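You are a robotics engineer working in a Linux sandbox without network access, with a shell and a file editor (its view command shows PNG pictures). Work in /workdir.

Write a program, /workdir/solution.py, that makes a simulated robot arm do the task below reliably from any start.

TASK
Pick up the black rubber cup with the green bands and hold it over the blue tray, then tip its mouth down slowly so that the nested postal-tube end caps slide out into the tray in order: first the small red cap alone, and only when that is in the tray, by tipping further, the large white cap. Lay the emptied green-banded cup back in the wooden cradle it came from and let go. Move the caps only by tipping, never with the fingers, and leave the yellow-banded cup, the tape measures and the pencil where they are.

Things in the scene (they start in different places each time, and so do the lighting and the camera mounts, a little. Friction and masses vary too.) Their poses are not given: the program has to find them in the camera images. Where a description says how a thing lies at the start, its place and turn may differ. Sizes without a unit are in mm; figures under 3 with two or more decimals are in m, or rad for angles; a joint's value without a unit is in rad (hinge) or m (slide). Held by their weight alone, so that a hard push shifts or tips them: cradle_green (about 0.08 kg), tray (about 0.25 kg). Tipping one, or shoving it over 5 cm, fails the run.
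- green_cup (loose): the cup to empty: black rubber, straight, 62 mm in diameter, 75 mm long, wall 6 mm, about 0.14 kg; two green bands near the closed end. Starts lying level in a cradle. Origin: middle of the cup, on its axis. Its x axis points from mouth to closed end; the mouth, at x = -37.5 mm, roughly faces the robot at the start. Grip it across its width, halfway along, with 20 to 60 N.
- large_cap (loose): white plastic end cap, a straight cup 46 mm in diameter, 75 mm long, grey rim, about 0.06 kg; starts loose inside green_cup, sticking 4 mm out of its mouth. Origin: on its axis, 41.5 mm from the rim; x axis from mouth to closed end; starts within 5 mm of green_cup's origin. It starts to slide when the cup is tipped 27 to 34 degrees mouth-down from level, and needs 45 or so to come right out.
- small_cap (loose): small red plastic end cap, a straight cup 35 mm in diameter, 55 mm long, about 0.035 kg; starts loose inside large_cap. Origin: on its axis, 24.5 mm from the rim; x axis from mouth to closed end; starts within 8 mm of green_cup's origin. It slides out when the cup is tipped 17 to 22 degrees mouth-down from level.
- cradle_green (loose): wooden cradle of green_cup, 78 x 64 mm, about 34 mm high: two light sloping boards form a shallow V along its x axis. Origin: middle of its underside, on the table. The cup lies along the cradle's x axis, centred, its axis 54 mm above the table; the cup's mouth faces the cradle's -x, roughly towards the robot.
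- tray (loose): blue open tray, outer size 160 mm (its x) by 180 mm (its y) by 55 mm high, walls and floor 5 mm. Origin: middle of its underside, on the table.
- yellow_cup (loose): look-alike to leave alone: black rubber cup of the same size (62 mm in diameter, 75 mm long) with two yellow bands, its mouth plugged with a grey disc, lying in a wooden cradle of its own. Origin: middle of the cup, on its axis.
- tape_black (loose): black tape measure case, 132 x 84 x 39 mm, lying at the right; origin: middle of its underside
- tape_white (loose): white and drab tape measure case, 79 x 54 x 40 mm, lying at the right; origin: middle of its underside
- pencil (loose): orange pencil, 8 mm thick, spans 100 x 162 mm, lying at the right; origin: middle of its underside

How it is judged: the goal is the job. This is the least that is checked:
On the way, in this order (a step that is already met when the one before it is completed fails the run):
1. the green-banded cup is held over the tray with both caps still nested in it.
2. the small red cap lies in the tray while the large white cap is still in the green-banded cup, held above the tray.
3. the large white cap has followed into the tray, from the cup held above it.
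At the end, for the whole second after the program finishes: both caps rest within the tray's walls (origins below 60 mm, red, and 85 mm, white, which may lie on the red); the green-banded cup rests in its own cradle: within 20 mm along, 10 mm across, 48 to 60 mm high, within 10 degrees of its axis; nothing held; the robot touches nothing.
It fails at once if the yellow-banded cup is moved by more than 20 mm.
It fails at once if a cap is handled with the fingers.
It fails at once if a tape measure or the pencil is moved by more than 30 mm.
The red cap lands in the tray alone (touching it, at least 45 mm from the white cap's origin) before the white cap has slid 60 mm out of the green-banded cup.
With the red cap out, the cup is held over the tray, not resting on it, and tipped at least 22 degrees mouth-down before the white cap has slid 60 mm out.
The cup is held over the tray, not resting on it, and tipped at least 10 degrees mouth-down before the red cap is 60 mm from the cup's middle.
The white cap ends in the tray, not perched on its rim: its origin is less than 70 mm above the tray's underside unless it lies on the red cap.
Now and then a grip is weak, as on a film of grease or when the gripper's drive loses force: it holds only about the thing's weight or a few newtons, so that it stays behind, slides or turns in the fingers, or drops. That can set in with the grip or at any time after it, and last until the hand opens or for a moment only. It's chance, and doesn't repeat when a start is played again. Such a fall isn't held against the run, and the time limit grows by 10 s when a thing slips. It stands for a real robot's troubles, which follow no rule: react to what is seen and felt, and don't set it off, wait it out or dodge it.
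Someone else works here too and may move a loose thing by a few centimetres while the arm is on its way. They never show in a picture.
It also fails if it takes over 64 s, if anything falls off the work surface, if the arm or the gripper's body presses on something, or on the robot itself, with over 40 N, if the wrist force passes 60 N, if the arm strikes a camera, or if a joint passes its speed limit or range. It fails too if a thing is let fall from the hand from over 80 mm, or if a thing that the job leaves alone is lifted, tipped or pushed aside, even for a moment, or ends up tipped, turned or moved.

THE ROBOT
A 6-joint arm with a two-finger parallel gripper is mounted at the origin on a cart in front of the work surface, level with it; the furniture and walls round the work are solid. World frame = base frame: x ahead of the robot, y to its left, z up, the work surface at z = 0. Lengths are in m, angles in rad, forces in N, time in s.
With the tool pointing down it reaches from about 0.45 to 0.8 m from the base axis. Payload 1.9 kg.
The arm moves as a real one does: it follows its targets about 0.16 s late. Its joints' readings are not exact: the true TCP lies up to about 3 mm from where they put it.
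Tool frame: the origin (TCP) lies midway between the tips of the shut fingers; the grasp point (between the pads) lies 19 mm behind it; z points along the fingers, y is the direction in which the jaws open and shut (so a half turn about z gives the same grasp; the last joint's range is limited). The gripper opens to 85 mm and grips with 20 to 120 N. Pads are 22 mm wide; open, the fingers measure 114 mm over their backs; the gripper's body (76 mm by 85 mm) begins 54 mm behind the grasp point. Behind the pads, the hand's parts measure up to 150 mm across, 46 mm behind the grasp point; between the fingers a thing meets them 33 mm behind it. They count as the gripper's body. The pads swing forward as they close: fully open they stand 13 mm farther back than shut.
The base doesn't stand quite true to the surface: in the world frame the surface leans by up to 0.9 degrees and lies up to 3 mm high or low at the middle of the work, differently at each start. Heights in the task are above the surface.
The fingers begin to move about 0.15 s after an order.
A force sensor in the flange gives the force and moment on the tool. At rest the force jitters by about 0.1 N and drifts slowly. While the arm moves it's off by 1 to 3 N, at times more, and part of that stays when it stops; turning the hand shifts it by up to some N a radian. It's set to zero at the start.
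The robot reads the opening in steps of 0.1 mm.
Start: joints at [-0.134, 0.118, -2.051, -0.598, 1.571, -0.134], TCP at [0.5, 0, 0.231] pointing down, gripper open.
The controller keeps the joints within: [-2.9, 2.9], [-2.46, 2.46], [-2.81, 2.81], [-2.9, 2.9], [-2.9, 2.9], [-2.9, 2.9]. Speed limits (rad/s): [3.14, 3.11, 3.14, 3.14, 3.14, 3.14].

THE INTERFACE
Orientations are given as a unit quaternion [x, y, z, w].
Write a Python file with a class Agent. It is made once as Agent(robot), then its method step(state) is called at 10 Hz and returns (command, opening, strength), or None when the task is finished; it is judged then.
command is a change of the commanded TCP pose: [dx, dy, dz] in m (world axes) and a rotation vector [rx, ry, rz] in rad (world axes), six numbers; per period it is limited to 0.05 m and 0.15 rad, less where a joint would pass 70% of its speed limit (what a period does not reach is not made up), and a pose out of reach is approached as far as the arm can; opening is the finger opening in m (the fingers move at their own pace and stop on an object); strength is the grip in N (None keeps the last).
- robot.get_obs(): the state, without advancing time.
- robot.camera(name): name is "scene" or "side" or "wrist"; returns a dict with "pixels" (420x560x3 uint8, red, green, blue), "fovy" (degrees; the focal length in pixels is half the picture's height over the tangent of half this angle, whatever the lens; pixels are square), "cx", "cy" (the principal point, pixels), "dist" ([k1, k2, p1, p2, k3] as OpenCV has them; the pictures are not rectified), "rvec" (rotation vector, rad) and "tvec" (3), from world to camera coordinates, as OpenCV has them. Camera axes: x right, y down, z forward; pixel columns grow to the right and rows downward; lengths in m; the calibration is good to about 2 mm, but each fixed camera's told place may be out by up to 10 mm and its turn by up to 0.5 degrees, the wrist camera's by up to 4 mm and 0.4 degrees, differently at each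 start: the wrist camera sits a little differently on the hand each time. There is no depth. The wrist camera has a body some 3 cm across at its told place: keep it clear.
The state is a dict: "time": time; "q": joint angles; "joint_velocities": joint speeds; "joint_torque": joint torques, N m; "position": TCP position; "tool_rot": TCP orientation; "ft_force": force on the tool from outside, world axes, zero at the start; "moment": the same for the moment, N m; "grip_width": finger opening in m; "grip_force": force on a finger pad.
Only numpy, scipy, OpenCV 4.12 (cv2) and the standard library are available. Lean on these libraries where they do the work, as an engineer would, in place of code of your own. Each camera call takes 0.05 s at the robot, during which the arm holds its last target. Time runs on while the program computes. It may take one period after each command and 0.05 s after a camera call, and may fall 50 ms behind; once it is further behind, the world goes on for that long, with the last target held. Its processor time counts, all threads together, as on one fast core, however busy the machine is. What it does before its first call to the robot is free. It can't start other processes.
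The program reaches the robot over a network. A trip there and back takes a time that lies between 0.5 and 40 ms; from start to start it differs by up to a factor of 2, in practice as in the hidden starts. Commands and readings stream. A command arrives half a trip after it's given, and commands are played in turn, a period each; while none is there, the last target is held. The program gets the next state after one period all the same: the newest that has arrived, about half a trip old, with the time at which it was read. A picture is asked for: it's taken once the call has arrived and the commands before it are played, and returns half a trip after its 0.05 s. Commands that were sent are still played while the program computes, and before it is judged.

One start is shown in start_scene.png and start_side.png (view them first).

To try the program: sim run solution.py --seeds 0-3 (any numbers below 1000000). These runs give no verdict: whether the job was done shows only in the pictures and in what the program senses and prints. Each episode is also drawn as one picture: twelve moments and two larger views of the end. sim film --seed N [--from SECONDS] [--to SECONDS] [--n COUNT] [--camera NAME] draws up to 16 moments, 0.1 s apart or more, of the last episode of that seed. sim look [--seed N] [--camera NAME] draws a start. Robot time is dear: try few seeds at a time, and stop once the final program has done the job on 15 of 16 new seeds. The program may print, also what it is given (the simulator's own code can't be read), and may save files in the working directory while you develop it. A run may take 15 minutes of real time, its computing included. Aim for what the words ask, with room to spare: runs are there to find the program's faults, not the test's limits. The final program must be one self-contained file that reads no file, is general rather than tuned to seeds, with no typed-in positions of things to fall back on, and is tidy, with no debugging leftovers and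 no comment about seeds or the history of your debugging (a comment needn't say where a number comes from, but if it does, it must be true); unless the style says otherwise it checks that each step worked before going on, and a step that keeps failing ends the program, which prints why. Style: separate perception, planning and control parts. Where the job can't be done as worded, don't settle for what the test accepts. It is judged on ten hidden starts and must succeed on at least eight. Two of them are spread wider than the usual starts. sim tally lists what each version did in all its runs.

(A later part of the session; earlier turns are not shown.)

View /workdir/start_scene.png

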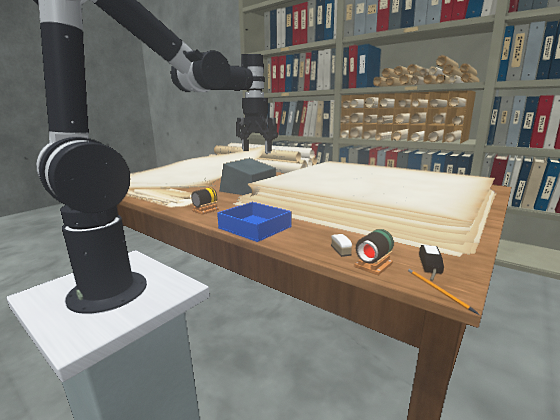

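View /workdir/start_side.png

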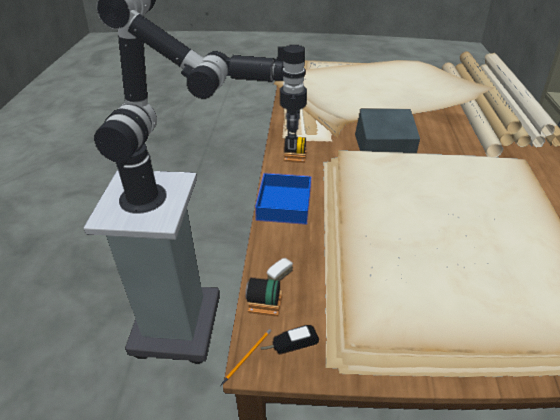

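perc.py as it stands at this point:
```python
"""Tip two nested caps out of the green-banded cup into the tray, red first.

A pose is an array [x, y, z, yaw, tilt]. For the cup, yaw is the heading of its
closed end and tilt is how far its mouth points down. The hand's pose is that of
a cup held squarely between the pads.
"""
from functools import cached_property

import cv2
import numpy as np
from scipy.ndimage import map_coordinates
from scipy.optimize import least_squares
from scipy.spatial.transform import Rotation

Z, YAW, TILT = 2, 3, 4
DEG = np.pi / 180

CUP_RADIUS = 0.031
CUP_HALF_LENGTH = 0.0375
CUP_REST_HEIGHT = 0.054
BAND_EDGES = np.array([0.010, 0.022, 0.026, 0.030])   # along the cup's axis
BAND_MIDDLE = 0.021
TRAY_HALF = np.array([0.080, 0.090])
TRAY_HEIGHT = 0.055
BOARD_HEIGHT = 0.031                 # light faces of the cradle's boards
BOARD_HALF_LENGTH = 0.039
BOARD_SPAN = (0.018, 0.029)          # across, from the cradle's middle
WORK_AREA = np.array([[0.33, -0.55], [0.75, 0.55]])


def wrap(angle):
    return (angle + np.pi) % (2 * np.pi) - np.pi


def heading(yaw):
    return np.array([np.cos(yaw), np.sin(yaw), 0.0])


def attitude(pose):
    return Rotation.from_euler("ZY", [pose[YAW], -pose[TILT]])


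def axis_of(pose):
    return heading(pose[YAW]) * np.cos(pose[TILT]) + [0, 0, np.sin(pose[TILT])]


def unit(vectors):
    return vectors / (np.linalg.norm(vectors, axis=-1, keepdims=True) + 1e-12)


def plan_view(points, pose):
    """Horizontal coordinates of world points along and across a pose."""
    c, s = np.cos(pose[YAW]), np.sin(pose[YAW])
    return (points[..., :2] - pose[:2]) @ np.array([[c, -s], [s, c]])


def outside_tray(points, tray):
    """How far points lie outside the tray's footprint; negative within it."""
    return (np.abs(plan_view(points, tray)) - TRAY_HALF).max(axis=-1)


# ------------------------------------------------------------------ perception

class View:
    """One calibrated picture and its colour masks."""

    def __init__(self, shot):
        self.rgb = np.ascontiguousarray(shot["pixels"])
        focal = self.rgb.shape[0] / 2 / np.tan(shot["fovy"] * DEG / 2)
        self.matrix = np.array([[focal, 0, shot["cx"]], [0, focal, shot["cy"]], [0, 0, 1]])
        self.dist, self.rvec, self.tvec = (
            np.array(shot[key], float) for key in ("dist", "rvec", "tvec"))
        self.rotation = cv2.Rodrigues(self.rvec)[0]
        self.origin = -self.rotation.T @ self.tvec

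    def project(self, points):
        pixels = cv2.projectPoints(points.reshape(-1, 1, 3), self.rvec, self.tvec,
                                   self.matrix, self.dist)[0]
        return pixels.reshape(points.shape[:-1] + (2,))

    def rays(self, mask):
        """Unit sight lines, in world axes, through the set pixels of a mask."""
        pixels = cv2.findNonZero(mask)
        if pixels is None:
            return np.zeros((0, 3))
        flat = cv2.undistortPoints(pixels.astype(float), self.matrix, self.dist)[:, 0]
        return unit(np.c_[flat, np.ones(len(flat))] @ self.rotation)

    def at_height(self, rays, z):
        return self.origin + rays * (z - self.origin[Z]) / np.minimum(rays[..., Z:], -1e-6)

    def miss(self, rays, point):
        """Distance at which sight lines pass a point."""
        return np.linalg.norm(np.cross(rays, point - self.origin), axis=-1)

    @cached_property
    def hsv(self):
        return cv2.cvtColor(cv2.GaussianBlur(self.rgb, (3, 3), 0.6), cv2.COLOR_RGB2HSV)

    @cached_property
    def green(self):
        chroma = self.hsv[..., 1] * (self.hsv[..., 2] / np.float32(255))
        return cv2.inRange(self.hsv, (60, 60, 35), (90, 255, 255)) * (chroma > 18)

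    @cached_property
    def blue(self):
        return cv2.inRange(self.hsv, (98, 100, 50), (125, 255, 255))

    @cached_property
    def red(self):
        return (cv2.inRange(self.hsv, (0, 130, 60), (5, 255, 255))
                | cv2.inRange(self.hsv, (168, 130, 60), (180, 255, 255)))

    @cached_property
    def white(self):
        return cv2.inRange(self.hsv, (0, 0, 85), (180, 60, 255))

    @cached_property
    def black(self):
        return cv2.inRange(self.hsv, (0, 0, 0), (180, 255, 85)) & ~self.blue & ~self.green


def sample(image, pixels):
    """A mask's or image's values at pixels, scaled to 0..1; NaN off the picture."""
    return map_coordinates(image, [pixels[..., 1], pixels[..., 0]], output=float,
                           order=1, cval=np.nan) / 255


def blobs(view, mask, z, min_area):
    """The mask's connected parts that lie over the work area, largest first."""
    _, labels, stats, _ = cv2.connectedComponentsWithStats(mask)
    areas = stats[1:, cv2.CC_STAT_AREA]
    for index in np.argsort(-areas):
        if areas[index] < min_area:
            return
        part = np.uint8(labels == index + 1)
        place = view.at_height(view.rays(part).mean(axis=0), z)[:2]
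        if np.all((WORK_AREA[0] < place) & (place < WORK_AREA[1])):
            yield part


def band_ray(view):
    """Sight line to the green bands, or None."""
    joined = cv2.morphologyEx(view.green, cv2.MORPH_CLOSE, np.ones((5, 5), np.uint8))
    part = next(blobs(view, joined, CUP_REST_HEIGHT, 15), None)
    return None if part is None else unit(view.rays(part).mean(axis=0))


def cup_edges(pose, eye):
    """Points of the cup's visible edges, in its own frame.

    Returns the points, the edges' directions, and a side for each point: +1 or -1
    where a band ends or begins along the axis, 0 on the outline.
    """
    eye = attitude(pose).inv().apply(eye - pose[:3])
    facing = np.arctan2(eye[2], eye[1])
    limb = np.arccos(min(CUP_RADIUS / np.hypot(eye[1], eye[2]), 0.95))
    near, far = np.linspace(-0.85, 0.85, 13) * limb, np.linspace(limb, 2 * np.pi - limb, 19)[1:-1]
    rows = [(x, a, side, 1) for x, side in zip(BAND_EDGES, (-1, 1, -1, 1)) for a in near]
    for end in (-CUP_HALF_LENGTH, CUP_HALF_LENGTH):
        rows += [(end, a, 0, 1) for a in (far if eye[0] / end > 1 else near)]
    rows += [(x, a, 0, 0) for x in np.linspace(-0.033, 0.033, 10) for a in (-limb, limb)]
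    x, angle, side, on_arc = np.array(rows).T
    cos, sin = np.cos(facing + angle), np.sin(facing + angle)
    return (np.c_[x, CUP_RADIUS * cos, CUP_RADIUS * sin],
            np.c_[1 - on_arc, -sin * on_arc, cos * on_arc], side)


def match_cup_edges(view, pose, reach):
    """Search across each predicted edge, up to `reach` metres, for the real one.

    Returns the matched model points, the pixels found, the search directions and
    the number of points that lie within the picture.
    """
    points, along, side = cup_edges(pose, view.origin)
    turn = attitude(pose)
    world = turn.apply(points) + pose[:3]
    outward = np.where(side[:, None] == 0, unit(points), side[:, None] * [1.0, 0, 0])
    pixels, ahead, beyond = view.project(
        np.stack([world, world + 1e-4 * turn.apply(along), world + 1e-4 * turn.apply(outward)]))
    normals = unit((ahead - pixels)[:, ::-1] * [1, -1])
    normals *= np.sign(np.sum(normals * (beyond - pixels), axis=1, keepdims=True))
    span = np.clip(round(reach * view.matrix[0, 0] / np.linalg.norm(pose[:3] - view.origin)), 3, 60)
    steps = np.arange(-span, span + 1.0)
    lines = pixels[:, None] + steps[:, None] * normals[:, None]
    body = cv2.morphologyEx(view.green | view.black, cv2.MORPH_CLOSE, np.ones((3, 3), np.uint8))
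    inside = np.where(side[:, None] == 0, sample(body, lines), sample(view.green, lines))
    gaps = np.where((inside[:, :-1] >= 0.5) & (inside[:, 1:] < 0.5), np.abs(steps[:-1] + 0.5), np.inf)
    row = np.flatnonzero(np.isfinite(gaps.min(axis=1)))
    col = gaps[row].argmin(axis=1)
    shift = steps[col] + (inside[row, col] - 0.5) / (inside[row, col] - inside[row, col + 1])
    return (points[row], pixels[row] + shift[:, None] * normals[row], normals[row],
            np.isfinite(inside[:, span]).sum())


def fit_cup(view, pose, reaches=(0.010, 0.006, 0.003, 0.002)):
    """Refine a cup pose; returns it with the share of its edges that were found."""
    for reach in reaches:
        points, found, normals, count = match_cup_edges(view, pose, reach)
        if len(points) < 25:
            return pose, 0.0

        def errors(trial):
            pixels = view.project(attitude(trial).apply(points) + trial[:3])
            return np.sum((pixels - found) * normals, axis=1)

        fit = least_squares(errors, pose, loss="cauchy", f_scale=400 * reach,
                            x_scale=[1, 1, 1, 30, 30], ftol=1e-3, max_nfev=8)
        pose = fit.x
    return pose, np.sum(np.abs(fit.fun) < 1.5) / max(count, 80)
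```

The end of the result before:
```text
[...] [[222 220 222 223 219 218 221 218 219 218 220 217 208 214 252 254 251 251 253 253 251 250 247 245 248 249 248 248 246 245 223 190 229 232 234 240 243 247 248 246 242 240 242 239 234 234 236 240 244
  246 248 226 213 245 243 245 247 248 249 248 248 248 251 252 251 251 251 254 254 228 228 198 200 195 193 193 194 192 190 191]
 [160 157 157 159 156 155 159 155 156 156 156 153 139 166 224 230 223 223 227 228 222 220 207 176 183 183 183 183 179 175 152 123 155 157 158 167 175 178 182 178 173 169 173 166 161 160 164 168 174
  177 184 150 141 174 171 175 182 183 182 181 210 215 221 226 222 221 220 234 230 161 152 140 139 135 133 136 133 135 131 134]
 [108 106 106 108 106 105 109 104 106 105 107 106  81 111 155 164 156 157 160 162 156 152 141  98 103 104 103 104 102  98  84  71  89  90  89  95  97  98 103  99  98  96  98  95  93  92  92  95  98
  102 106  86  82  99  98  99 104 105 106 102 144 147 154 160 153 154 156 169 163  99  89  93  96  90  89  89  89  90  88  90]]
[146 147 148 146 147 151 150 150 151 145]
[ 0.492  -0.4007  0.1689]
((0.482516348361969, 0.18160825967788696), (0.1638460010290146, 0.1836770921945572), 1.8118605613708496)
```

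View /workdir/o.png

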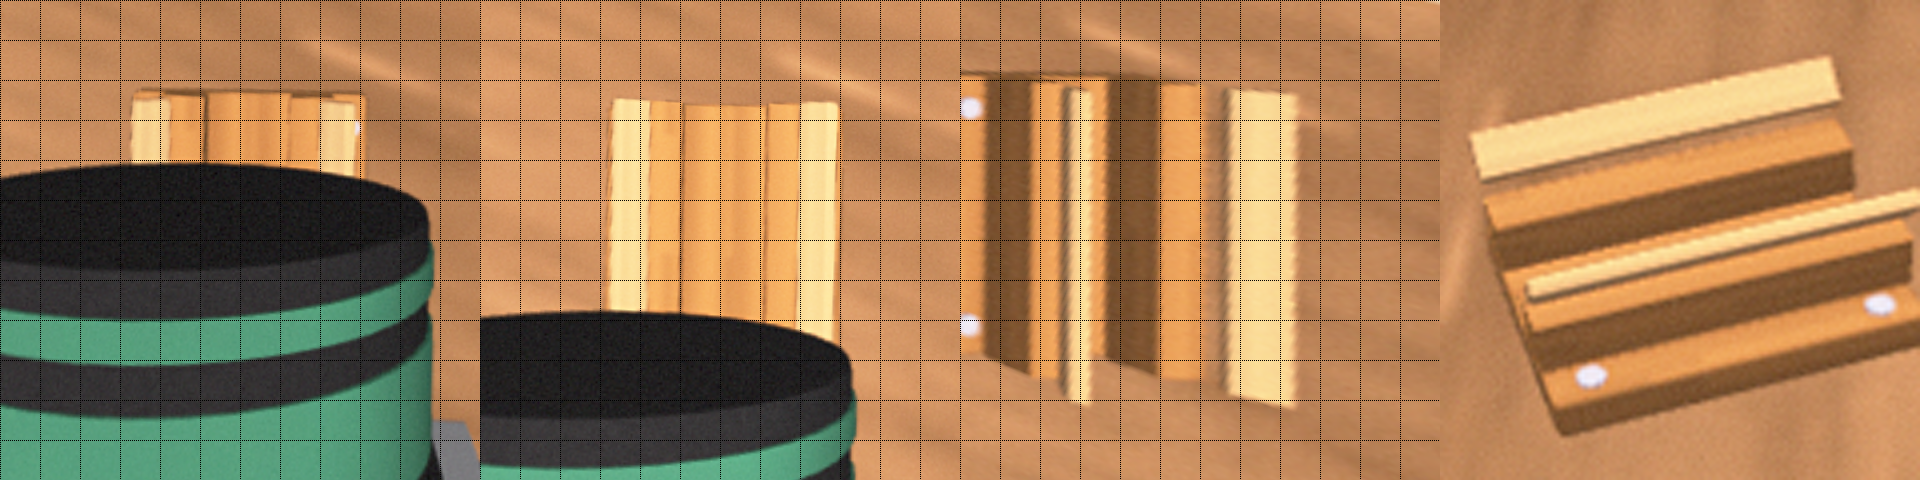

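```bash
cd /workdir; cat > t2.py <<'E'
import perc,pickle,time
from perc import *
np.set_printoptions(precision=4,suppress=True,linewidth=200)
log,pics=pickle.load(open('d/p2_1077.pkl','rb'))
V=[View(c['wrist']) for t,s,c in pics if t in ['start','cup high','cup low','grasp']]
perc.BAND_EDGES=B=np.array([.007,.0215,.0258,.0303])
p=np.array([.511,-.092,.054,.31,0]);M=[]
for v in V:
    q,s=fit_cup(v,p);M.append(match_cup_edges(v,q,.002)[:3])
def mod(P,x):
    Q=P.copy()
    for i,b in enumerate(B):
        k=abs(P[:,0]-b)<1e-7;Q[k,0]=x[5+i];Q[k,1:]*=x[9]/.031
    k=((P[:,0]>B[0]+1e-6)&(P[:,0]<B[1]-1e-6))|((P[:,0]>B[2]+1e-6)&(P[:,0]<B[3]-1e-6));Q[k,1:]*=x[9]/.031
    Q[P[:,0]>.037,0]+=x[10];Q[P[:,0]<-.037,0]-=x[10]
    return attitude(x).apply(Q)+x[:3]
def f(x): return np.concatenate([np.sum((v.project(mod(P,x))-F)*N,1) for v,(P,F,N) in zip(V,M)])
r=least_squares(f,np.r_[q,B,.031,0],loss='cauchy',f_scale=.6,x_scale='jac');print(r.x,np.median(abs(r.fun)))
ims=[]
for v,(P,F,N) in list(zip(V,M))[1:]:
    im=cv2.resize(v.rgb[...,::-1],None,fx=3,fy=3)
    for a,b in zip(v.project(mod(P,r.x)),F):
        cv2.circle(im,tuple(np.int32(a*3+1.5)),3,(0,0,255),1);cv2.circle(im,tuple(np.int32(b*3+1.5)),1,(0,255,255),-1)
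    ims.append(im[270:,270:1020])
cv2.imwrite('o.png',np.hstack(ims))
E
python3 t2.py
```

View /workdir/o.png

```text
[ 0.5125 -0.091   0.0586  0.3642 -0.015   0.0094  0.0241  0.0286  0.0331  0.0317 -0.0002] 0.27620469145101467
```

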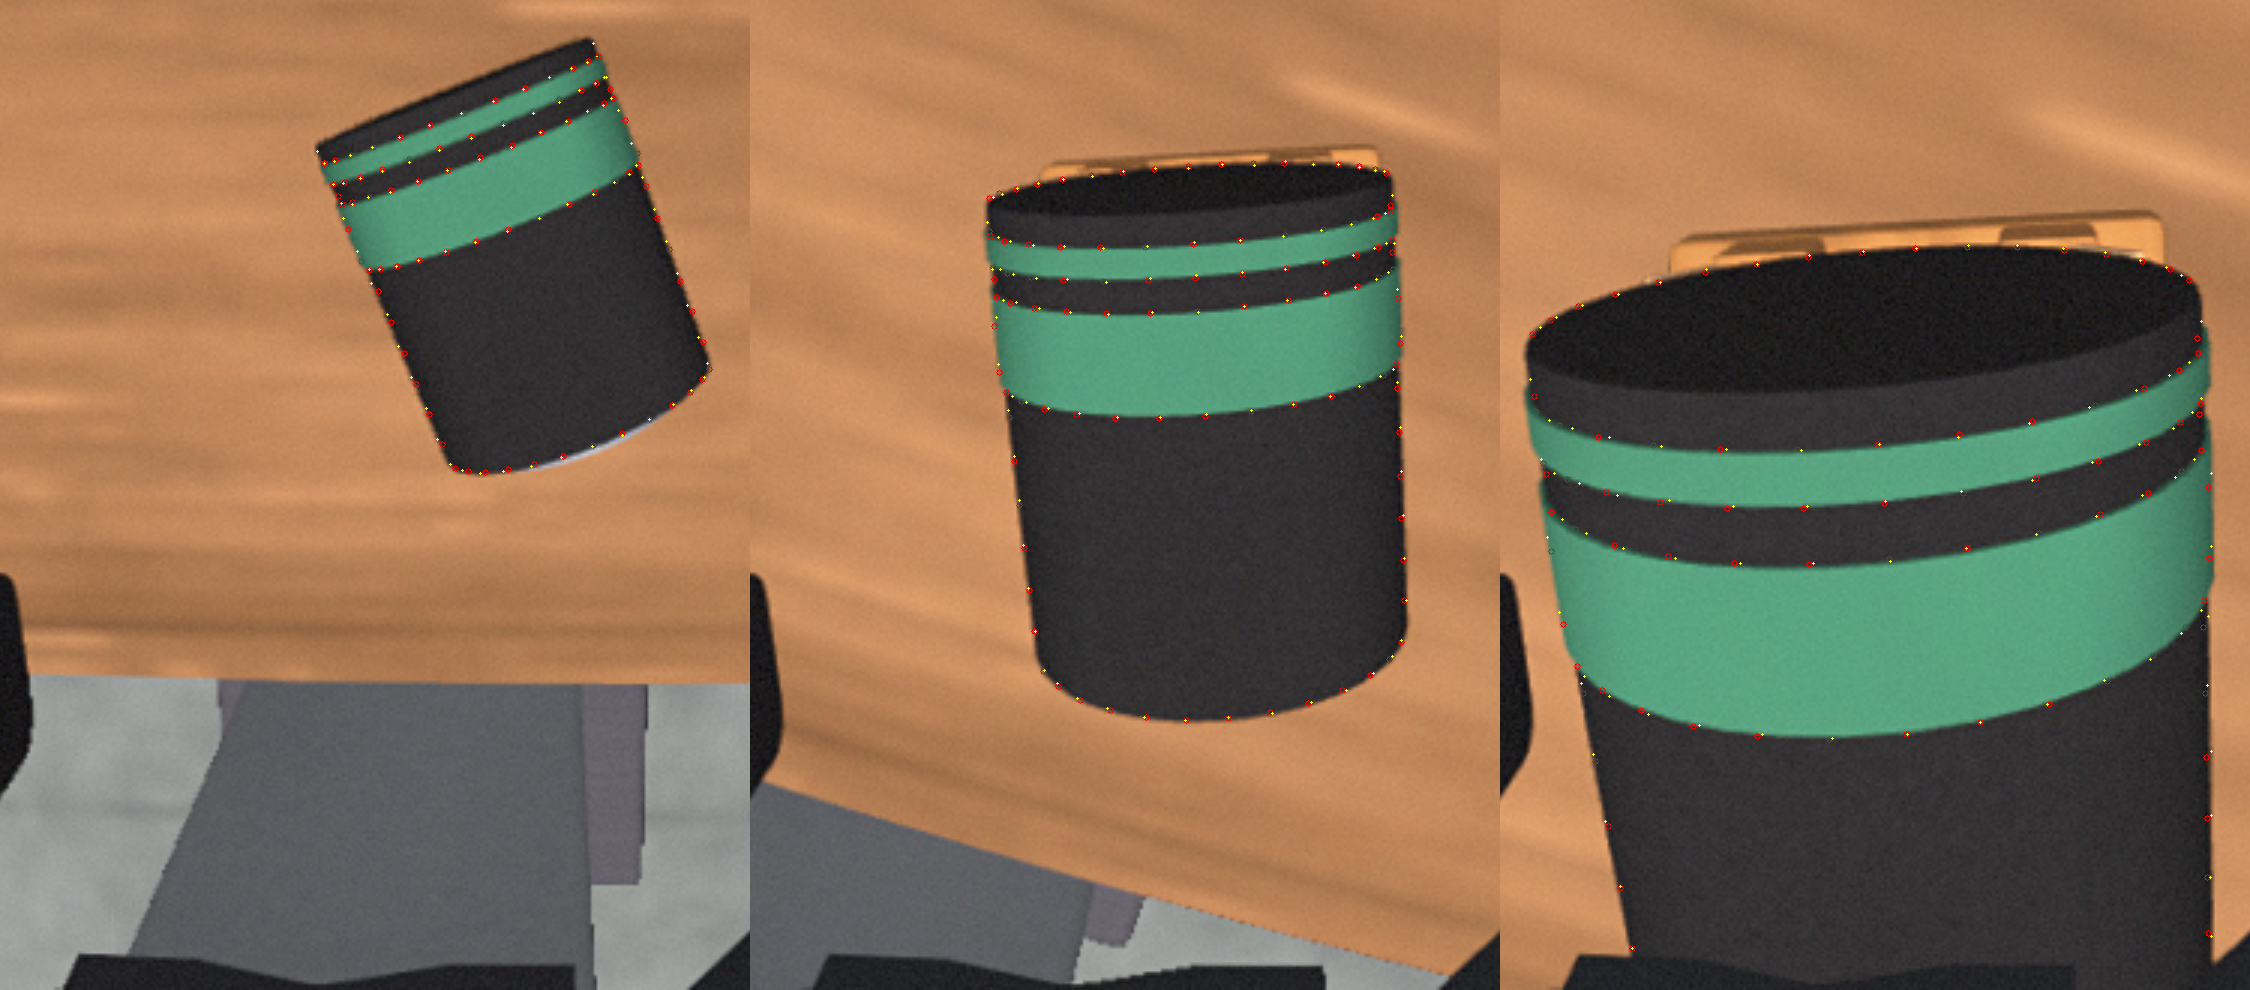

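```bash
cd /workdir; python3 - <<'E'
s=open('perc.py').read()
s=s.replace('''BAND_EDGES = np.array([0.010, 0.022, 0.026, 0.030])   # along the cup's axis
BAND_MIDDLE = 0.021
''','''BAND_EDGES = (0.0094, 0.0241, 0.0286, 0.0331)   # along the cup's axis
BAND_MIDDLE = 0.020
BAND_RADIUS = 0.0317
''')
s=s.replace("BOARD_HALF_LENGTH = 0.039","BOARD_HALF_LENGTH = 0.038").replace("(0.018, 0.029)","(0.019, 0.029)")
s=s.replace('''    return (np.c_[x, CUP_RADIUS * cos, CUP_RADIUS * sin],
''','''    radius = np.where((side != 0) | (np.digitize(x, BAND_EDGES) % 2 == 1), BAND_RADIUS, CUP_RADIUS)
    return (np.c_[x, radius * cos, radius * sin],
''')
s=s.replace("from functools","from copy import copy\nfrom functools")
s=s.replace('''        self.dist, self.rvec, self.tvec = (
            np.array(shot[key], float) for key in ("dist", "rvec", "tvec"))
        self.rotation = cv2.Rodrigues(self.rvec)[0]
        self.origin = -self.rotation.T @ self.tvec

    def project(self, points):
        pixels = cv2.projectPoints(points.reshape(-1, 1, 3), self.rvec, self.tvec,
                                   self.matrix, self.dist)[0]
''','''        self.dist = np.array(shot["dist"], float)
        self.rotation = cv2.Rodrigues(np.array(shot["rvec"], float))[0]
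        self.origin = -self.rotation.T @ shot["tvec"]

    def placed(self, rotation, origin):
        """The same picture with the camera's pose given in another frame."""
        other = copy(self)
        other.rotation, other.origin = rotation, origin
        return other

    def project(self, points):
        local = (points.reshape(-1, 1, 3) - self.origin) @ self.rotation.T
        pixels = cv2.projectPoints(local, np.zeros(3), np.zeros(3), self.matrix, self.dist)[0]
''')
s=s.replace('''    def black(self):
        return cv2.inRange(self.hsv, (0, 0, 0), (180, 255, 85)) & ~self.blue & ~self.green
''','''    def rubber(self):
        """The cup with its bands, and anything else that is black."""
        black = cv2.inRange(self.hsv, (0, 0, 0), (180, 255, 85)) & ~self.blue
        return cv2.morphologyEx(black | self.green, cv2.MORPH_CLOSE, square(3))


def square(size):
    return np.ones((size, size), np.uint8)
''')
s=s.replace('''    body = cv2.morphologyEx(view.green | view.black, cv2.MORPH_CLOSE, np.ones((3, 3), np.uint8))
''','').replace("sample(body, lines)","sample(view.rubber, lines)").replace("np.ones((5, 5), np.uint8)","square(5)")
s+='''

def find_cup(view):
    """The cup's pose from a close picture, however it lies, or None."""
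    ray = band_ray(view)
    if ray is None:
        return None
    height, yaw, tilt = (grid.ravel() for grid in np.meshgrid(
        [CUP_RADIUS, CUP_REST_HEIGHT, 0.075], np.arange(-180, 180, 10) * DEG,
        np.array([0, -25, 25, 50]) * DEG))
    axes = np.c_[np.cos(yaw) * np.cos(tilt), np.sin(yaw) * np.cos(tilt), np.sin(tilt)]
    across = unit(np.cross(axes, ray))
    facing = np.cross(axes, across)
    to_band = BAND_MIDDLE * axes + np.pi / 4 * CUP_RADIUS * facing
    centres = view.at_height(ray, height[:, None] + to_band[:, Z:]) - to_band
    x, angle = (grid.reshape(-1, 1, 1) for grid in np.meshgrid(
        [-0.032, -0.015, 0.004, 0.013, 0.021, 0.031], np.linspace(-1, 1, 5)))
    pixels = view.project(
        centres + x * axes + CUP_RADIUS * (np.cos(angle) * facing + np.sin(angle) * across))
    green = sample(view.green, pixels)
    likeness = np.where(x[..., 0] > BAND_EDGES[0], green, sample(view.rubber, pixels) - green)
    guesses = np.c_[centres, yaw, tilt][np.argsort(-np.nansum(likeness, axis=0) + 2 * abs(tilt))]
    best, best_share = None, 0.5
    for guess in guesses[:8]:
        pose, share = fit_cup(view, guess)
        if share > best_share:
            best, best_share = pose, share
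        if best_share > 0.85:
            break
    return best


def track_cup(view, expected):
    """The cup's pose when it should be close to an expected one, or None."""
    best, best_share = fit_cup(view, expected, (0.004, 0.002, 0.001))
    for turn in np.array([0, 15, -15, 30, -30, 50, -50]) * DEG:
        if best_share > 0.65:
            break
        pose, share = fit_cup(view, expected + [0, 0, 0, 0, turn])
        if share > best_share:
            best, best_share = pose, share
    return best if best_share > 0.45 else None


def find_tray(view, surface, expected=None):
    """The tray's pose, fitted to the unhidden part of its outline, or None."""
    parts = list(blobs(view, view.blue, surface + TRAY_HEIGHT, 150))
    if not parts:
        return None
    blue = np.bitwise_or.reduce(parts)
    outline = np.zeros_like(blue)
    cv2.polylines(outline, [cv2.convexHull(cv2.findNonZero(blue))], True, 1)
    hiding = cv2.morphologyEx(view.rubber, cv2.MORPH_OPEN, square(5))
    outline &= cv2.dilate(blue, square(5)) & ~cv2.dilate(hiding, square(7), borderValue=255)
    rays = view.rays(outline)
    if len(rays) < 60:
        return None
    rays = rays[::len(rays) // 200 + 1]
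    points = np.stack([view.at_height(rays, surface + z) for z in np.linspace(0, TRAY_HEIGHT, 5)])

    def pose_of(plan):
        return np.array([plan[0], plan[1], surface, plan[2], 0.0])

    if expected is None:
        middle = view.at_height(view.rays(blue).mean(axis=0), surface + TRAY_HEIGHT / 2)
        starts = [[*middle[:2], yaw * DEG] for yaw in (-68, -23, 23, 68)]
    else:
        starts = [expected[[0, 1, YAW]]]
    fits = [least_squares(lambda plan: 1e3 * outside_tray(points, pose_of(plan)).min(axis=0), start,
                          loss="soft_l1", f_scale=2, x_scale=[1, 1, 10], ftol=1e-3, max_nfev=25)
            for start in starts]
    fit = min(fits, key=lambda each: each.cost)
    weakest_grip_on_pose = np.linalg.svd(fit.jac * [1e-3, 1e-3, 1e-2], compute_uv=False)[-1]
    if np.mean(np.abs(fit.fun) < 7) < 0.75 or weakest_grip_on_pose < 0.5:
        return None
    return pose_of(fit.x)


def find_seat(view, expected):
    """The pose of a cup lying in the empty cradle near an expected one, or None.

    The far ends of the two light boards are matched in a plan view at 1 mm a pixel.
    """
    half = 110
    grid = np.mgrid[-half:half + 1, -half:half + 1].transpose(1, 2, 0) * 1e-3
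    plane = np.stack([heading(expected[YAW]), heading(expected[YAW] + np.pi / 2)])
    pixels = view.project(grid @ plane + expected[:3] + [0, 0, BOARD_HEIGHT - CUP_REST_HEIGHT])
    plan = np.float32(sample(view.rgb[..., 1], pixels))
    wood = sample(cv2.inRange(view.hsv, (5, 30, 60), (35, 255, 255)), pixels) > 0.9
    if not wood.any():
        return None
    table = np.median(plan[wood])
    plan = np.where(wood, np.maximum(plan, 0.9 * table), table)

    along, across = np.mgrid[-4:49, -38:39] * 1e-3
    template = np.float32((along < BOARD_HALF_LENGTH) * (np.abs(across) < BOARD_SPAN[1])
                          * np.where(np.abs(across) >= BOARD_SPAN[0], 1.0, 0.25))
    best, best_score = None, 0.6
    for degrees in np.arange(-30.0, 31.0):
        turn = cv2.getRotationMatrix2D((half, half), -degrees, 1)
        turned = cv2.warpAffine(plan, turn, plan.shape, borderValue=float(table))
        _, score, _, (col, row) = cv2.minMaxLoc(
            cv2.matchTemplate(turned, template, cv2.TM_CCOEFF_NORMED))
        if score > best_score:
            ahead, left = grid[row, col] - (along[0, 0], across[0, 0])
            best = shifted(expected + [0, 0, 0, degrees * DEG, 0], ahead, left)
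            best_score = score
    return best


def cap_area(view, mask, tray, cup):
    """Area, in square metres, of a colour seen inside the tray and clear of the held cup."""
    rays = view.rays(mask & tray_opening(view, tray))
    mouth = cup[:3] - CUP_HALF_LENGTH * axis_of(cup)
    pads = [shifted(cup, left=side * CUP_RADIUS)[:3] for side in (-1, 1)]
    clear = np.all([view.miss(rays, point) > CUP_RADIUS for point in (mouth, *pads)], axis=0)
    return clear.sum() * (np.linalg.norm(tray[:3] - view.origin) / view.matrix[0, 0]) ** 2


def tray_opening(view, tray):
    """Mask of the pixels that look in over the tray's rim."""
    corners = np.array([shifted(tray, *(TRAY_HALF - 0.008) * signs, TRAY_HEIGHT)[:3]
                        for signs in ((1, 1), (1, -1), (-1, -1), (-1, 1))])
    return cv2.fillConvexPoly(np.zeros(view.rgb.shape[:2], np.uint8),
                              np.int32(np.round(view.project(corners))), 255)


class Eyes:
    """Takes the pictures and answers questions about the scene."""

    FIXED = ("side", "scene")
    MIN_CAP_AREA = {"red": 1.0e-4, "white": 4.0e-4}

    def __init__(self, robot):
        self.robot = robot
        self.mount = None
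        self.corrections = dict.fromkeys(self.FIXED, 0.0)

    def view(self, name):
        view = View(self.robot.camera(name))
        return view.placed(view.rotation, view.origin + self.corrections.get(name, 0.0))

    def note_mount(self, view, hand):
        """Keep the wrist camera's pose on the hand, from a picture taken at rest."""
        turn = attitude(hand).as_matrix()
        self.mount = view.rotation @ turn, turn.T @ (view.origin - hand[:3])

    def align_fixed_cameras(self, tray):
        """Shift the fixed cameras so that they see the tray where the wrist camera does."""
        for name in self.FIXED:
            seen = find_tray(self.view(name), tray[Z], tray)
            if seen is not None and distance(seen, tray) < 0.04:
                self.corrections[name] += tray[:3] - seen[:3]

    def rough_cup(self):
        """The place of the green bands to a few centimetres, or None."""
        for name in ("wrist", *self.FIXED):
            view = self.view(name)
            ray = band_ray(view)
            if ray is not None:
                return view.at_height(ray, CUP_REST_HEIGHT + CUP_RADIUS / 3)
        return None

    def rough_tray(self, surface):
        for name in (*self.FIXED, "wrist"):
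            tray = find_tray(self.view(name), surface)
            if tray is not None:
                return tray
        return None

    def cup_in_hand(self, view, expected):
        return track_cup(view.placed(*self.mount), expected)

    def cap_in_tray(self, colour, tray, cup, cameras=("scene", "side")):
        for name in cameras:
            view = self.view(name)
            if cap_area(view, getattr(view, colour), tray, cup) > self.MIN_CAP_AREA[colour]:
                return True
        return False


# -------------------------------------------------------------------- planning

SURVEY_HEIGHT = 0.20
CARRY_HEIGHT = 0.14
# For each cap: the cup's height, and how far it stands back from the tray's middle.
# The white cap is poured from farther back so that it lands clear of the red one.
POUR_PLACE = {"red": (0.108, 0.038), "white": (0.120, 0.052)}
READY_TILT = 13 * DEG
RED_TILTS = np.array([16, 18, 20, 22, 23, 24, 24, 25, 25, 26, 26]) * DEG
WHITE_TILTS = np.array([28, 32, 36, 40, 44, 48]) * DEG
LAST_RESORT_TILTS = np.array([52, 56, 60]) * DEG


def at_height(pose, z):
    return np.r_[pose[:2], z, pose[YAW:]]


def level(pose):
    return np.r_[pose[:TILT], 0.0]


def bearing(pose):
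    return np.arctan2(pose[1], pose[0])


def grasp_pose(cup):
    """The hand's pose for gripping the cup, within the range of the wrist."""
    turn = np.clip(wrap(cup[YAW] - bearing(cup)), -168 * DEG, 152 * DEG)
    tilt = 0.0 if abs(cup[TILT]) < 5 * DEG else np.clip(cup[TILT], -30 * DEG, 30 * DEG)
    return np.r_[cup[:3], bearing(cup) + turn, tilt]


def hand_pose(cup, hold):
    """The hand's pose that puts the cup at a pose, given how it sits in the hand."""
    return shifted(cup - [0, 0, 0, 0, hold[TILT]], *-hold[:3])


def pour_pose(tray, colour, tilt):
    """The cup's pose for pouring a cap.

    The mouth points to the robot's left, as nearly along a wall of the tray as the
    arm allows: tipping towards the base would fold the wrist down against it.
    """
    sideways = bearing(tray) - 102 * DEG
    yaw = sideways + np.clip(wrap(4 * (tray[YAW] - sideways)) / 4, -17 * DEG, 17 * DEG)
    height, setback = POUR_PLACE[colour]
    return np.r_[tray[:3] + setback * heading(yaw) + [0, 0, height], yaw, tilt]


def is_seated(cup, seat):
    along, across = np.abs(plan_view(cup, seat))
    return (along < 0.012 and across < 0.007 and abs(cup[Z] - seat[Z]) < 0.005
            and abs(wrap(cup[YAW] - seat[YAW])) < 7 * DEG and abs(cup[TILT]) < 6 * DEG)


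# --------------------------------------------------------------------- control

PERIOD = 0.1
GRASP_DEPTH = 0.018       # of the cup's axis behind the TCP
OPEN_WIDTH = 0.085
GRIP_FORCE = 50.0
HAND_TO_TOOL = Rotation.from_rotvec([np.pi, 0, 0])


class Setback(Exception):
    """A step did not work; the job may be taken up again."""


class Abort(Exception):
    """The job cannot go on."""


class Arm:
    """Motions and grips, as generators that yield one command a period."""

    def __init__(self):
        self.state = None
        self.target = None
        self.opening = OPEN_WIDTH
        self.carrying = False

    def update(self, state):
        self.state = state
        if self.target is None:
            self.target = self.pose

    @property
    def pose(self):
        turn = Rotation.from_quat(self.state["tool_rot"]) * HAND_TO_TOOL.inv()
        yaw, pitch, _ = turn.as_euler("ZYX")
        return np.r_[self.state["position"] + turn.apply([0, 0, GRASP_DEPTH]), yaw, -pitch]

    @property
    def force(self):
        return np.array(self.state["ft_force"])

    @property
    def spans_cup(self):
        return abs(self.state["grip_width"] - 2 * CUP_RADIUS) < 0.008

    @property
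    def grip_is_firm(self):
        return self.state["grip_force"] > 0.4 * GRIP_FORCE

    def command(self, pose):
        if self.carrying and not self.spans_cup:
            self.carrying = False
            raise Setback("the cup fell from the fingers")
        turn = attitude(pose) * attitude(self.target).inv()
        change = np.r_[pose[:3] - self.target[:3], turn.as_rotvec()]
        self.target = pose
        return change

    def wait(self, seconds):
        for _ in range(round(seconds / PERIOD)):
            yield self.command(self.target)

    def move(self, goal, speed=0.18, turn_rate=0.8, settle=0.3, max_force=20.0):
        """Move smoothly along a line; back off and give up on meeting something."""
        start, free = self.target, self.force
        length = distance(start, goal)
        seconds = max(length / speed, np.sqrt(length / 0.14), 0.3,
                      np.linalg.norm(goal[YAW:] - start[YAW:]) / turn_rate)
        phase = np.linspace(0, 1, int(np.ceil(seconds / PERIOD - 1e-6)) + 1)
        path = start + np.outer(phase ** 2 * (3 - 2 * phase), goal - start)
        path = [*path[1:], *[goal] * round(settle / PERIOD)]
        for index, pose in enumerate(path):
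            yield self.command(pose)
            if np.linalg.norm(self.force - free) > max_force:
                for earlier in [start, *path[:index]][::-2][:4]:
                    yield self.command(earlier)
                raise Setback("the hand met something on its way")

    def lower_to_contact(self, depth):
        """Creep down until something carries the load; returns whether it did."""
        free = self.force[Z]
        for _ in range(round(depth / 0.001)):
            yield self.command(self.target - [0, 0, 0.001, 0, 0])
            if self.force[Z] - free > 3.0:
                yield self.command(self.target + [0, 0, 0.001, 0, 0])
                return True
        return False

    def grip(self):
        self.opening = 0.0
        yield from self.wait(0.5)
        for _ in range(8):
            if self.grip_is_firm:
                break
            yield from self.wait(PERIOD)
        yield from self.wait(0.2)
        if not self.spans_cup:
            raise Setback("the fingers missed the cup")
        self.carrying = True

    def release(self):
        self.carrying = False
        self.opening = OPEN_WIDTH
        for _ in range(20):
            yield from self.wait(PERIOD)
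            if self.state["grip_width"] > OPEN_WIDTH - 0.004:
                return
        if self.state["grip_width"] < 2 * CUP_RADIUS + 0.004:
            raise Abort("the fingers do not open")


# --------------------------------------------------------------------- the job

class Job:
    """The steps of the task, each one checked, and what is done when one fails."""

    ATTEMPTS = 5

    def __init__(self, eyes, arm):
        self.eyes, self.arm = eyes, arm
        self.seat = None          # the cup's pose in its cradle
        self.tray = None
        self.hold = None          # the cup's pose in the hand
        self.first_hold = None
        self.poured = set()

    @property
    def surface(self):
        return self.seat[Z] - CUP_REST_HEIGHT

    @property
    def cup(self):
        """The pose of the held cup."""
        return shifted(self.arm.target, *self.hold[:3]) + [0, 0, 0, 0, self.hold[TILT]]

    def say(self, text):
        print(f"{self.arm.state['time']:5.1f} s: {text}")

    def run(self):
        self.eyes.note_mount(self.eyes.view("wrist"), self.arm.pose)
        try:
            for attempt in range(self.ATTEMPTS):
                try:
                    if attempt:
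                        yield from self.free_hand()
                    yield from self.work()
                    self.say("done: both caps are in the tray and the cup is in its cradle")
                    return
                except Setback as setback:
                    self.say(f"setback: {setback}")
            self.say(f"stopped: the job failed {self.ATTEMPTS} times, for the reasons above")
        except Abort as reason:
            self.say(f"stopped: {reason}")

    def work(self):
        cup = yield from self.locate_cup()
        if self.seat is None:
            self.seat = level(cup)
        if "white" in self.poured and is_seated(cup, self.seat):
            return
        yield from self.pick(cup)
        if "white" not in self.poured:
            yield from self.empty_cup()
        yield from self.put_back()
        for colour in ("red", "white"):
            if colour not in self.poured:
                raise Abort(f"the {colour} cap was not seen in the tray after tipping twice")
        cup = find_cup(self.eyes.view("wrist"))
        if cup is None or not is_seated(cup, self.seat):
            raise Setback("the cup does not lie properly in its cradle")

    def free_hand(self):
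        """After a setback: lay the cup down if it is still held, and open the hand."""
        if self.arm.carrying:
            yield from self.put_back()
        else:
            yield from self.arm.release()
            yield from self.arm.move(at_height(self.arm.target, SURVEY_HEIGHT))

    # Picking up

    def locate_cup(self):
        for _ in range(3):
            place = self.eyes.rough_cup()
            if place is None:       # the hand itself may hide the bands
                yield from self.arm.move(shifted(level(self.arm.target), up=0.04))
                continue
            yield from self.arm.move(np.array([place[0] - 0.02, place[1], SURVEY_HEIGHT, 0, 0]),
                                     speed=0.25, turn_rate=1.0)
            cup = find_cup(self.eyes.view("wrist"))
            if cup is not None:
                return cup
        raise Abort("the green-banded cup cannot be found")

    def close_in(self, cup, gap, tolerance):
        """Bring the open hand to a gap from the cup, following the cup if it has moved."""
        for _ in range(4):
            yield from self.arm.move(shifted(grasp_pose(cup), up=gap),
                                     speed=0.15 if gap else 0.07, max_force=12.0)
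            view, expected = self.eyes.view("wrist"), cup
            cup = track_cup(view, expected)
            if cup is None:
                cup = find_cup(view)
            if cup is None or (not gap and distance(cup, expected) > 0.012):
                break
            if distance(cup, expected) < tolerance:
                return cup
        raise Setback("the cup moved as the hand came to it")

    def pick(self, cup):
        cup = yield from self.close_in(cup, 0.06, 0.008)
        cup = yield from self.close_in(cup, 0.0, 0.004)
        if self.hold is None or is_seated(cup, self.seat):
            self.seat = level(cup)
        self.hold = np.array([0, 0, 0, 0, cup[TILT] - self.arm.target[TILT]])
        yield from self.arm.grip()
        self.watch_cup()
        self.first_hold = self.hold
        grasp = self.arm.target
        yield from self.arm.move(grasp + [0, 0, 0.015, 0, 0], speed=0.03, settle=0.2)
        self.watch_cup()
        if self.has_slipped(0.003, 4 * DEG) or not self.arm.grip_is_firm:
            sunk = max(self.first_hold[Z] - self.hold[Z], 0.0)
            yield from self.arm.move(grasp + [0, 0, sunk + 0.001, 0, 0], speed=0.03)
            self.arm.carrying = False
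            raise Setback("the grip was too weak to lift the cup")
        yield from self.carry(level(at_height(self.cup, self.surface + CARRY_HEIGHT)), settle=0.0)
        self.watch_cup()
        self.require_steady_grip()

    # Holding

    def watch_cup(self):
        """Measure how the cup sits in the hand; returns the picture."""
        view = self.eyes.view("wrist")
        hold = self.eyes.cup_in_hand(view, self.hold)
        if hold is not None and np.linalg.norm(hold[:3]) < CUP_HALF_LENGTH:
            self.hold = hold
        return view

    def has_slipped(self, shift, turn):
        return (distance(self.hold, self.first_hold) > shift
                or abs(self.hold[TILT] - self.first_hold[TILT]) > turn)

    def require_steady_grip(self):
        if self.has_slipped(0.005, 10 * DEG):
            raise Setback("the cup slipped in the fingers")

    def carry(self, cup, **pace):
        yield from self.arm.move(hand_pose(cup, self.hold), **pace)

    # Pouring

    def empty_cup(self):
        yield from self.go_to_tray()
        for colour, pour in (("red", self.pour_red), ("white", self.pour_white)):
            if colour not in self.poured:
                if not (yield from pour()):
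                    return
                self.poured.add(colour)
                self.say(f"the {colour} cap is in the tray (tilt {self.cup[TILT] / DEG:.0f} deg)")

    def go_to_tray(self):
        for _ in range(3):
            rough = self.eyes.rough_tray(self.surface)
            if rough is None:
                yield from self.carry(at_height(self.cup, SURVEY_HEIGHT))
                continue
            above = at_height(pour_pose(rough, "red", 0.0), self.surface + CARRY_HEIGHT)
            yield from self.carry(above)
            self.tray = find_tray(self.watch_cup(), self.surface, rough)
            self.require_steady_grip()
            if self.tray is not None:
                self.eyes.align_fixed_cameras(self.tray)
                return
        raise Setback("the tray cannot be found")

    def tip(self, colour, tilt, rate):
        """Tip to an angle over the tray, then check on the grip and the tray's place."""
        yield from self.carry(pour_pose(self.tray, colour, tilt),
                              speed=0.05, turn_rate=rate, settle=PERIOD)
        tray = find_tray(self.watch_cup(), self.surface, self.tray)
        if tray is not None and 0.010 < distance(tray, self.tray) < 0.08 and tilt < 30 * DEG:
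            self.tray = tray
        self.require_steady_grip()

    def sees_cap(self, colour):
        return self.eyes.cap_in_tray(colour, self.tray, self.cup)

    def inspect_tray(self, colour):
        """Level the cup and look into the tray with the wrist camera."""
        yield from self.carry(level(at_height(self.cup, self.surface + CARRY_HEIGHT + 0.01)))
        above = self.cup
        yield from self.carry(shifted(above, ahead=-0.12, up=0.03))
        seen = self.eyes.cap_in_tray(colour, self.tray, self.cup, ("wrist", "side", "scene"))
        yield from self.carry(above)
        return seen

    def pour_red(self):
        for extra in (0.0, 2 * DEG):
            yield from self.tip("red", READY_TILT, 10 * DEG)
            for tilt in RED_TILTS + extra:
                yield from self.tip("red", tilt, 5 * DEG)
                if self.sees_cap("red"):
                    yield from self.arm.wait(0.6)
                    if self.sees_cap("red"):
                        return True
            if (yield from self.inspect_tray("red")):
                return True
        return False

    def pour_white(self):
        yield from self.tip("white", 24 * DEG, 12 * DEG)
        for tilts in (WHITE_TILTS, LAST_RESORT_TILTS):
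            for tilt in tilts:
                yield from self.tip("white", tilt, 9 * DEG)
            # Rising while still tipped frees a cap that leans on the cup's lip.
            yield from self.carry(self.cup + [0, 0, 0.025, 0, 0], speed=0.04)
            if self.sees_cap("white"):
                return True
        return (yield from self.inspect_tray("white"))

    # Putting back

    def sight_cradle(self, back, up):
        """Hold the cup short of the cradle, where the camera sees past it, and find the seat."""
        for _ in range(4):
            yield from self.carry(shifted(self.seat, ahead=-back, up=up), speed=0.2, turn_rate=0.9)
            expected = self.seat
            seat = find_seat(self.watch_cup(), expected)
            if seat is None:
                back, up = min(back + 0.025, 0.085), up + 0.025
                continue
            self.seat = seat
            if distance(seat, expected) < 0.010:
                return
        raise Setback("the cradle cannot be found")

    def put_back(self):
        if distance(level(self.cup), at_height(self.seat, self.cup[Z])) > 0.07:
            height = max(self.cup[Z], self.surface + CARRY_HEIGHT)
            yield from self.carry(level(at_height(self.cup, height)), turn_rate=0.7, settle=0.0)
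            yield from self.sight_cradle(0.06, CARRY_HEIGHT - CUP_REST_HEIGHT)
        yield from self.sight_cradle(0.045, 0.04)
        yield from self.carry(shifted(self.seat, up=0.018), settle=0.0)
        self.watch_cup()
        yield from self.carry(shifted(self.seat, up=0.004), speed=0.03)
        if not (yield from self.arm.lower_to_contact(0.014)):
            self.watch_cup()
            if not is_seated(self.cup, self.seat):
                raise Setback("the cup did not meet the cradle")
        yield from self.arm.release()
        yield from self.arm.move(shifted(self.arm.target, up=0.09), speed=0.1)


class Agent:
    def __init__(self, robot):
        cv2.setNumThreads(1)
        self.arm = Arm()
        self.commands = Job(Eyes(robot), self.arm).run()

    def step(self, state):
        self.arm.update(state)
        command = next(self.commands, None)
        return None if command is None else (command, self.arm.opening, GRIP_FORCE)
'''
s=s.replace('''def unit(vectors)''','''def shifted(pose, ahead=0.0, left=0.0, up=0.0):
    """A pose moved along its own axes."""
    return pose + np.r_[attitude(pose).apply([ahead, left, up]), 0, 0]


def distance(one, other):
    return np.linalg.norm(one[:3] - other[:3])


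def unit(vectors)''')
open('solution.py','w').write(s)
E
cat > t3.py <<'E'
import pickle,time
from solution import *
np.set_printoptions(precision=4,suppress=True,linewidth=200)
cv2.setNumThreads(1)
log,pics=pickle.load(open('d/p2_1077.pkl','rb'))
def T(f,*a):
    t=time.time();r=f(*a);return r,round(time.time()-t,3)
a=Arm();a.update(pics[0][1]);e=Eyes(None);e.note_mount(View(pics[0][2]['wrist']),a.pose)
tray=find_tray(View(pics[1][2]['wrist']),.004);print(tray)
for n in ('side','scene','wrist'):
    v=View(pics[0][2][n]);print(n,T(find_tray,v,.004),v.at_height(band_ray(v),.064))
h=np.zeros(5)
for i,(t,s,c) in enumerate(pics):
    v=View(c['wrist']);a.update(s)
    if i<5:
        print(t,T(find_cup,v))
        if i==4: seat=level(find_cup(v))
    else:
        h,dt=T(e.cup_in_hand,v,h);print(t,h,dt,round(fit_cup(v.placed(*e.mount),h,(.002,))[1],2),T(find_tray,v,.004,tray+[.02,.02,0,.1,0]) if i>7 else T(find_seat,v,seat+[.02,.03,0,.2,0]),
          [int(1e6*cap_area(w,getattr(w,k),tray,a.pose)) for k in('red','white') for w in (View(c['scene']),View(c['side']))])
E
python3 t3.py
```

```text
[0.4837 0.1815 0.004  0.0332 0.    ]
side (array([0.492 , 0.1973, 0.004 , 0.0445, 0.    ]), 0.012) [ 0.5461 -0.0711  0.064 ]
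scene (array([0.4964, 0.2108, 0.004 , 0.0263, 0.    ]), 0.016) [ 0.6013 -0.0348  0.064 ]
wrist (array([0.4838, 0.1819, 0.004 , 0.0332, 0.    ]), 0.027) [ 0.5243 -0.086   0.064 ]
start (array([ 0.5119, -0.0914,  0.0568,  0.3622, -0.0211]), 0.023)
tray (None, 0.002)
cup high (array([ 0.5122, -0.0909,  0.058 ,  0.365 , -0.0164]), 0.022)
cup low (array([ 0.5123, -0.0912,  0.0581,  0.3651, -0.0214]), 0.022)
grasp (array([ 0.5125, -0.0912,  0.0589,  0.3651, -0.0195]), 0.024)
closed [ 0.0011 -0.001   0.003   0.0418 -0.0243] 0.011 0.89 (None, 0.075) [0, 0, 0, 4463]
lift [ 0.0011 -0.0009  0.0028  0.0411 -0.0224] 0.009 0.89 (None, 0.062) [0, 0, 0, 494]
back [ 0.001  -0.001   0.0028  0.0417 -0.023 ] 0.009 0.88 (array([ 0.5111, -0.0926,  0.0589,  0.3556,  0.    ]), 0.056) [0, 0, 0, 455]
tray held [ 0.001  -0.0009  0.0029  0.0423 -0.0262] 0.009 0.89 (array([0.4843, 0.1815, 0.004 , 0.0323, 0.    ]), 0.016) [0, 0, 0, 104]
tray yaw [ 0.001  -0.0009  0.0028  0.0413 -0.0244] 0.009 0.9 (array([0.4843, 0.183 , 0.004 , 0.0334, 0.    ]), 0.016) [0, 0, 0, 117]
tilt 12 [ 0.001  -0.001   0.0028  0.0427 -0.022 ] 0.008 0.9 (array([0.4842, 0.1836, 0.004 , 0.0322, 0.    ]), 0.013) [0, 0, 0, 117]
tilt 16 [ 0.001  -0.001   0.0028  0.0423 -0.0235] 0.008 0.88 (array([0.4839, 0.1839, 0.004 , 0.0338, 0.    ]), 0.011) [0, 0, 0, 117]
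tilt 19 [ 0.0011 -0.001   0.0028  0.0436 -0.0208] 0.009 0.89 (array([0.484 , 0.1841, 0.004 , 0.0337, 0.    ]), 0.011) [0, 0, 0, 117]
tilt 22 [ 0.0011 -0.001   0.0026  0.0311 -0.023 ] 0.009 0.9 (array([0.4839, 0.1846, 0.004 , 0.0354, 0.    ]), 0.011) [493, 0, 0, 117]
tilt 24 [ 0.0011 -0.001   0.0027  0.0311 -0.0239] 0.009 0.89 (array([0.4839, 0.1847, 0.004 , 0.0352, 0.    ]), 0.01) [1093, 0, 0, 117]
tilt 24 [ 0.0011 -0.001   0.0027  0.031  -0.0238] 0.009 0.9 (array([0.4839, 0.1847, 0.004 , 0.0352, 0.    ]), 0.01) [1093, 0, 0, 104]
tilt 30 [ 0.001  -0.001   0.0026  0.03   -0.0242] 0.008 0.86 (array([0.4838, 0.1853, 0.004 , 0.0366, 0.    ]), 0.009) [1093, 117, 0, 117]
tilt 35 [ 0.001  -0.0009  0.0026  0.0301 -0.0241] 0.008 0.86 (array([0.4838, 0.1856, 0.004 , 0.0353, 0.    ]), 0.009) [1093, 65, 0, 117]
tilt 40 [ 0.001  -0.001   0.0025  0.0198 -0.0247] 0.01 0.89 (array([0.484 , 0.1866, 0.004 , 0.0396, 0.    ]), 0.009) [626, 0, 1639, 1053]
tilt 45 [ 0.0009 -0.0009  0.0023  0.0206 -0.0237] 0.008 0.88 (array([0.4841, 0.187 , 0.004 , 0.0395, 0.    ]), 0.008) [933, 0, 1453, 1392]
tilt 50 [ 0.001  -0.0009  0.0024  0.0203 -0.0241] 0.01 0.88 (array([0.4839, 0.1874, 0.004 , 0.0415, 0.    ]), 0.008) [933, 0, 1399, 1288]
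tilt 55 [ 0.001  -0.001   0.0024  0.0199 -0.0242] 0.008 0.88 (array([0.4844, 0.1879, 0.004 , 0.0399, 0.    ]), 0.007) [933, 0, 1359, 1158]
tilt 0 [ 0.0008 -0.0009  0.0024  0.0193 -0.0276] 0.009 0.9 (array([0.4845, 0.1841, 0.004 , 0.0326, 0.    ]), 0.013) [933, 0, 2239, 2185]
```

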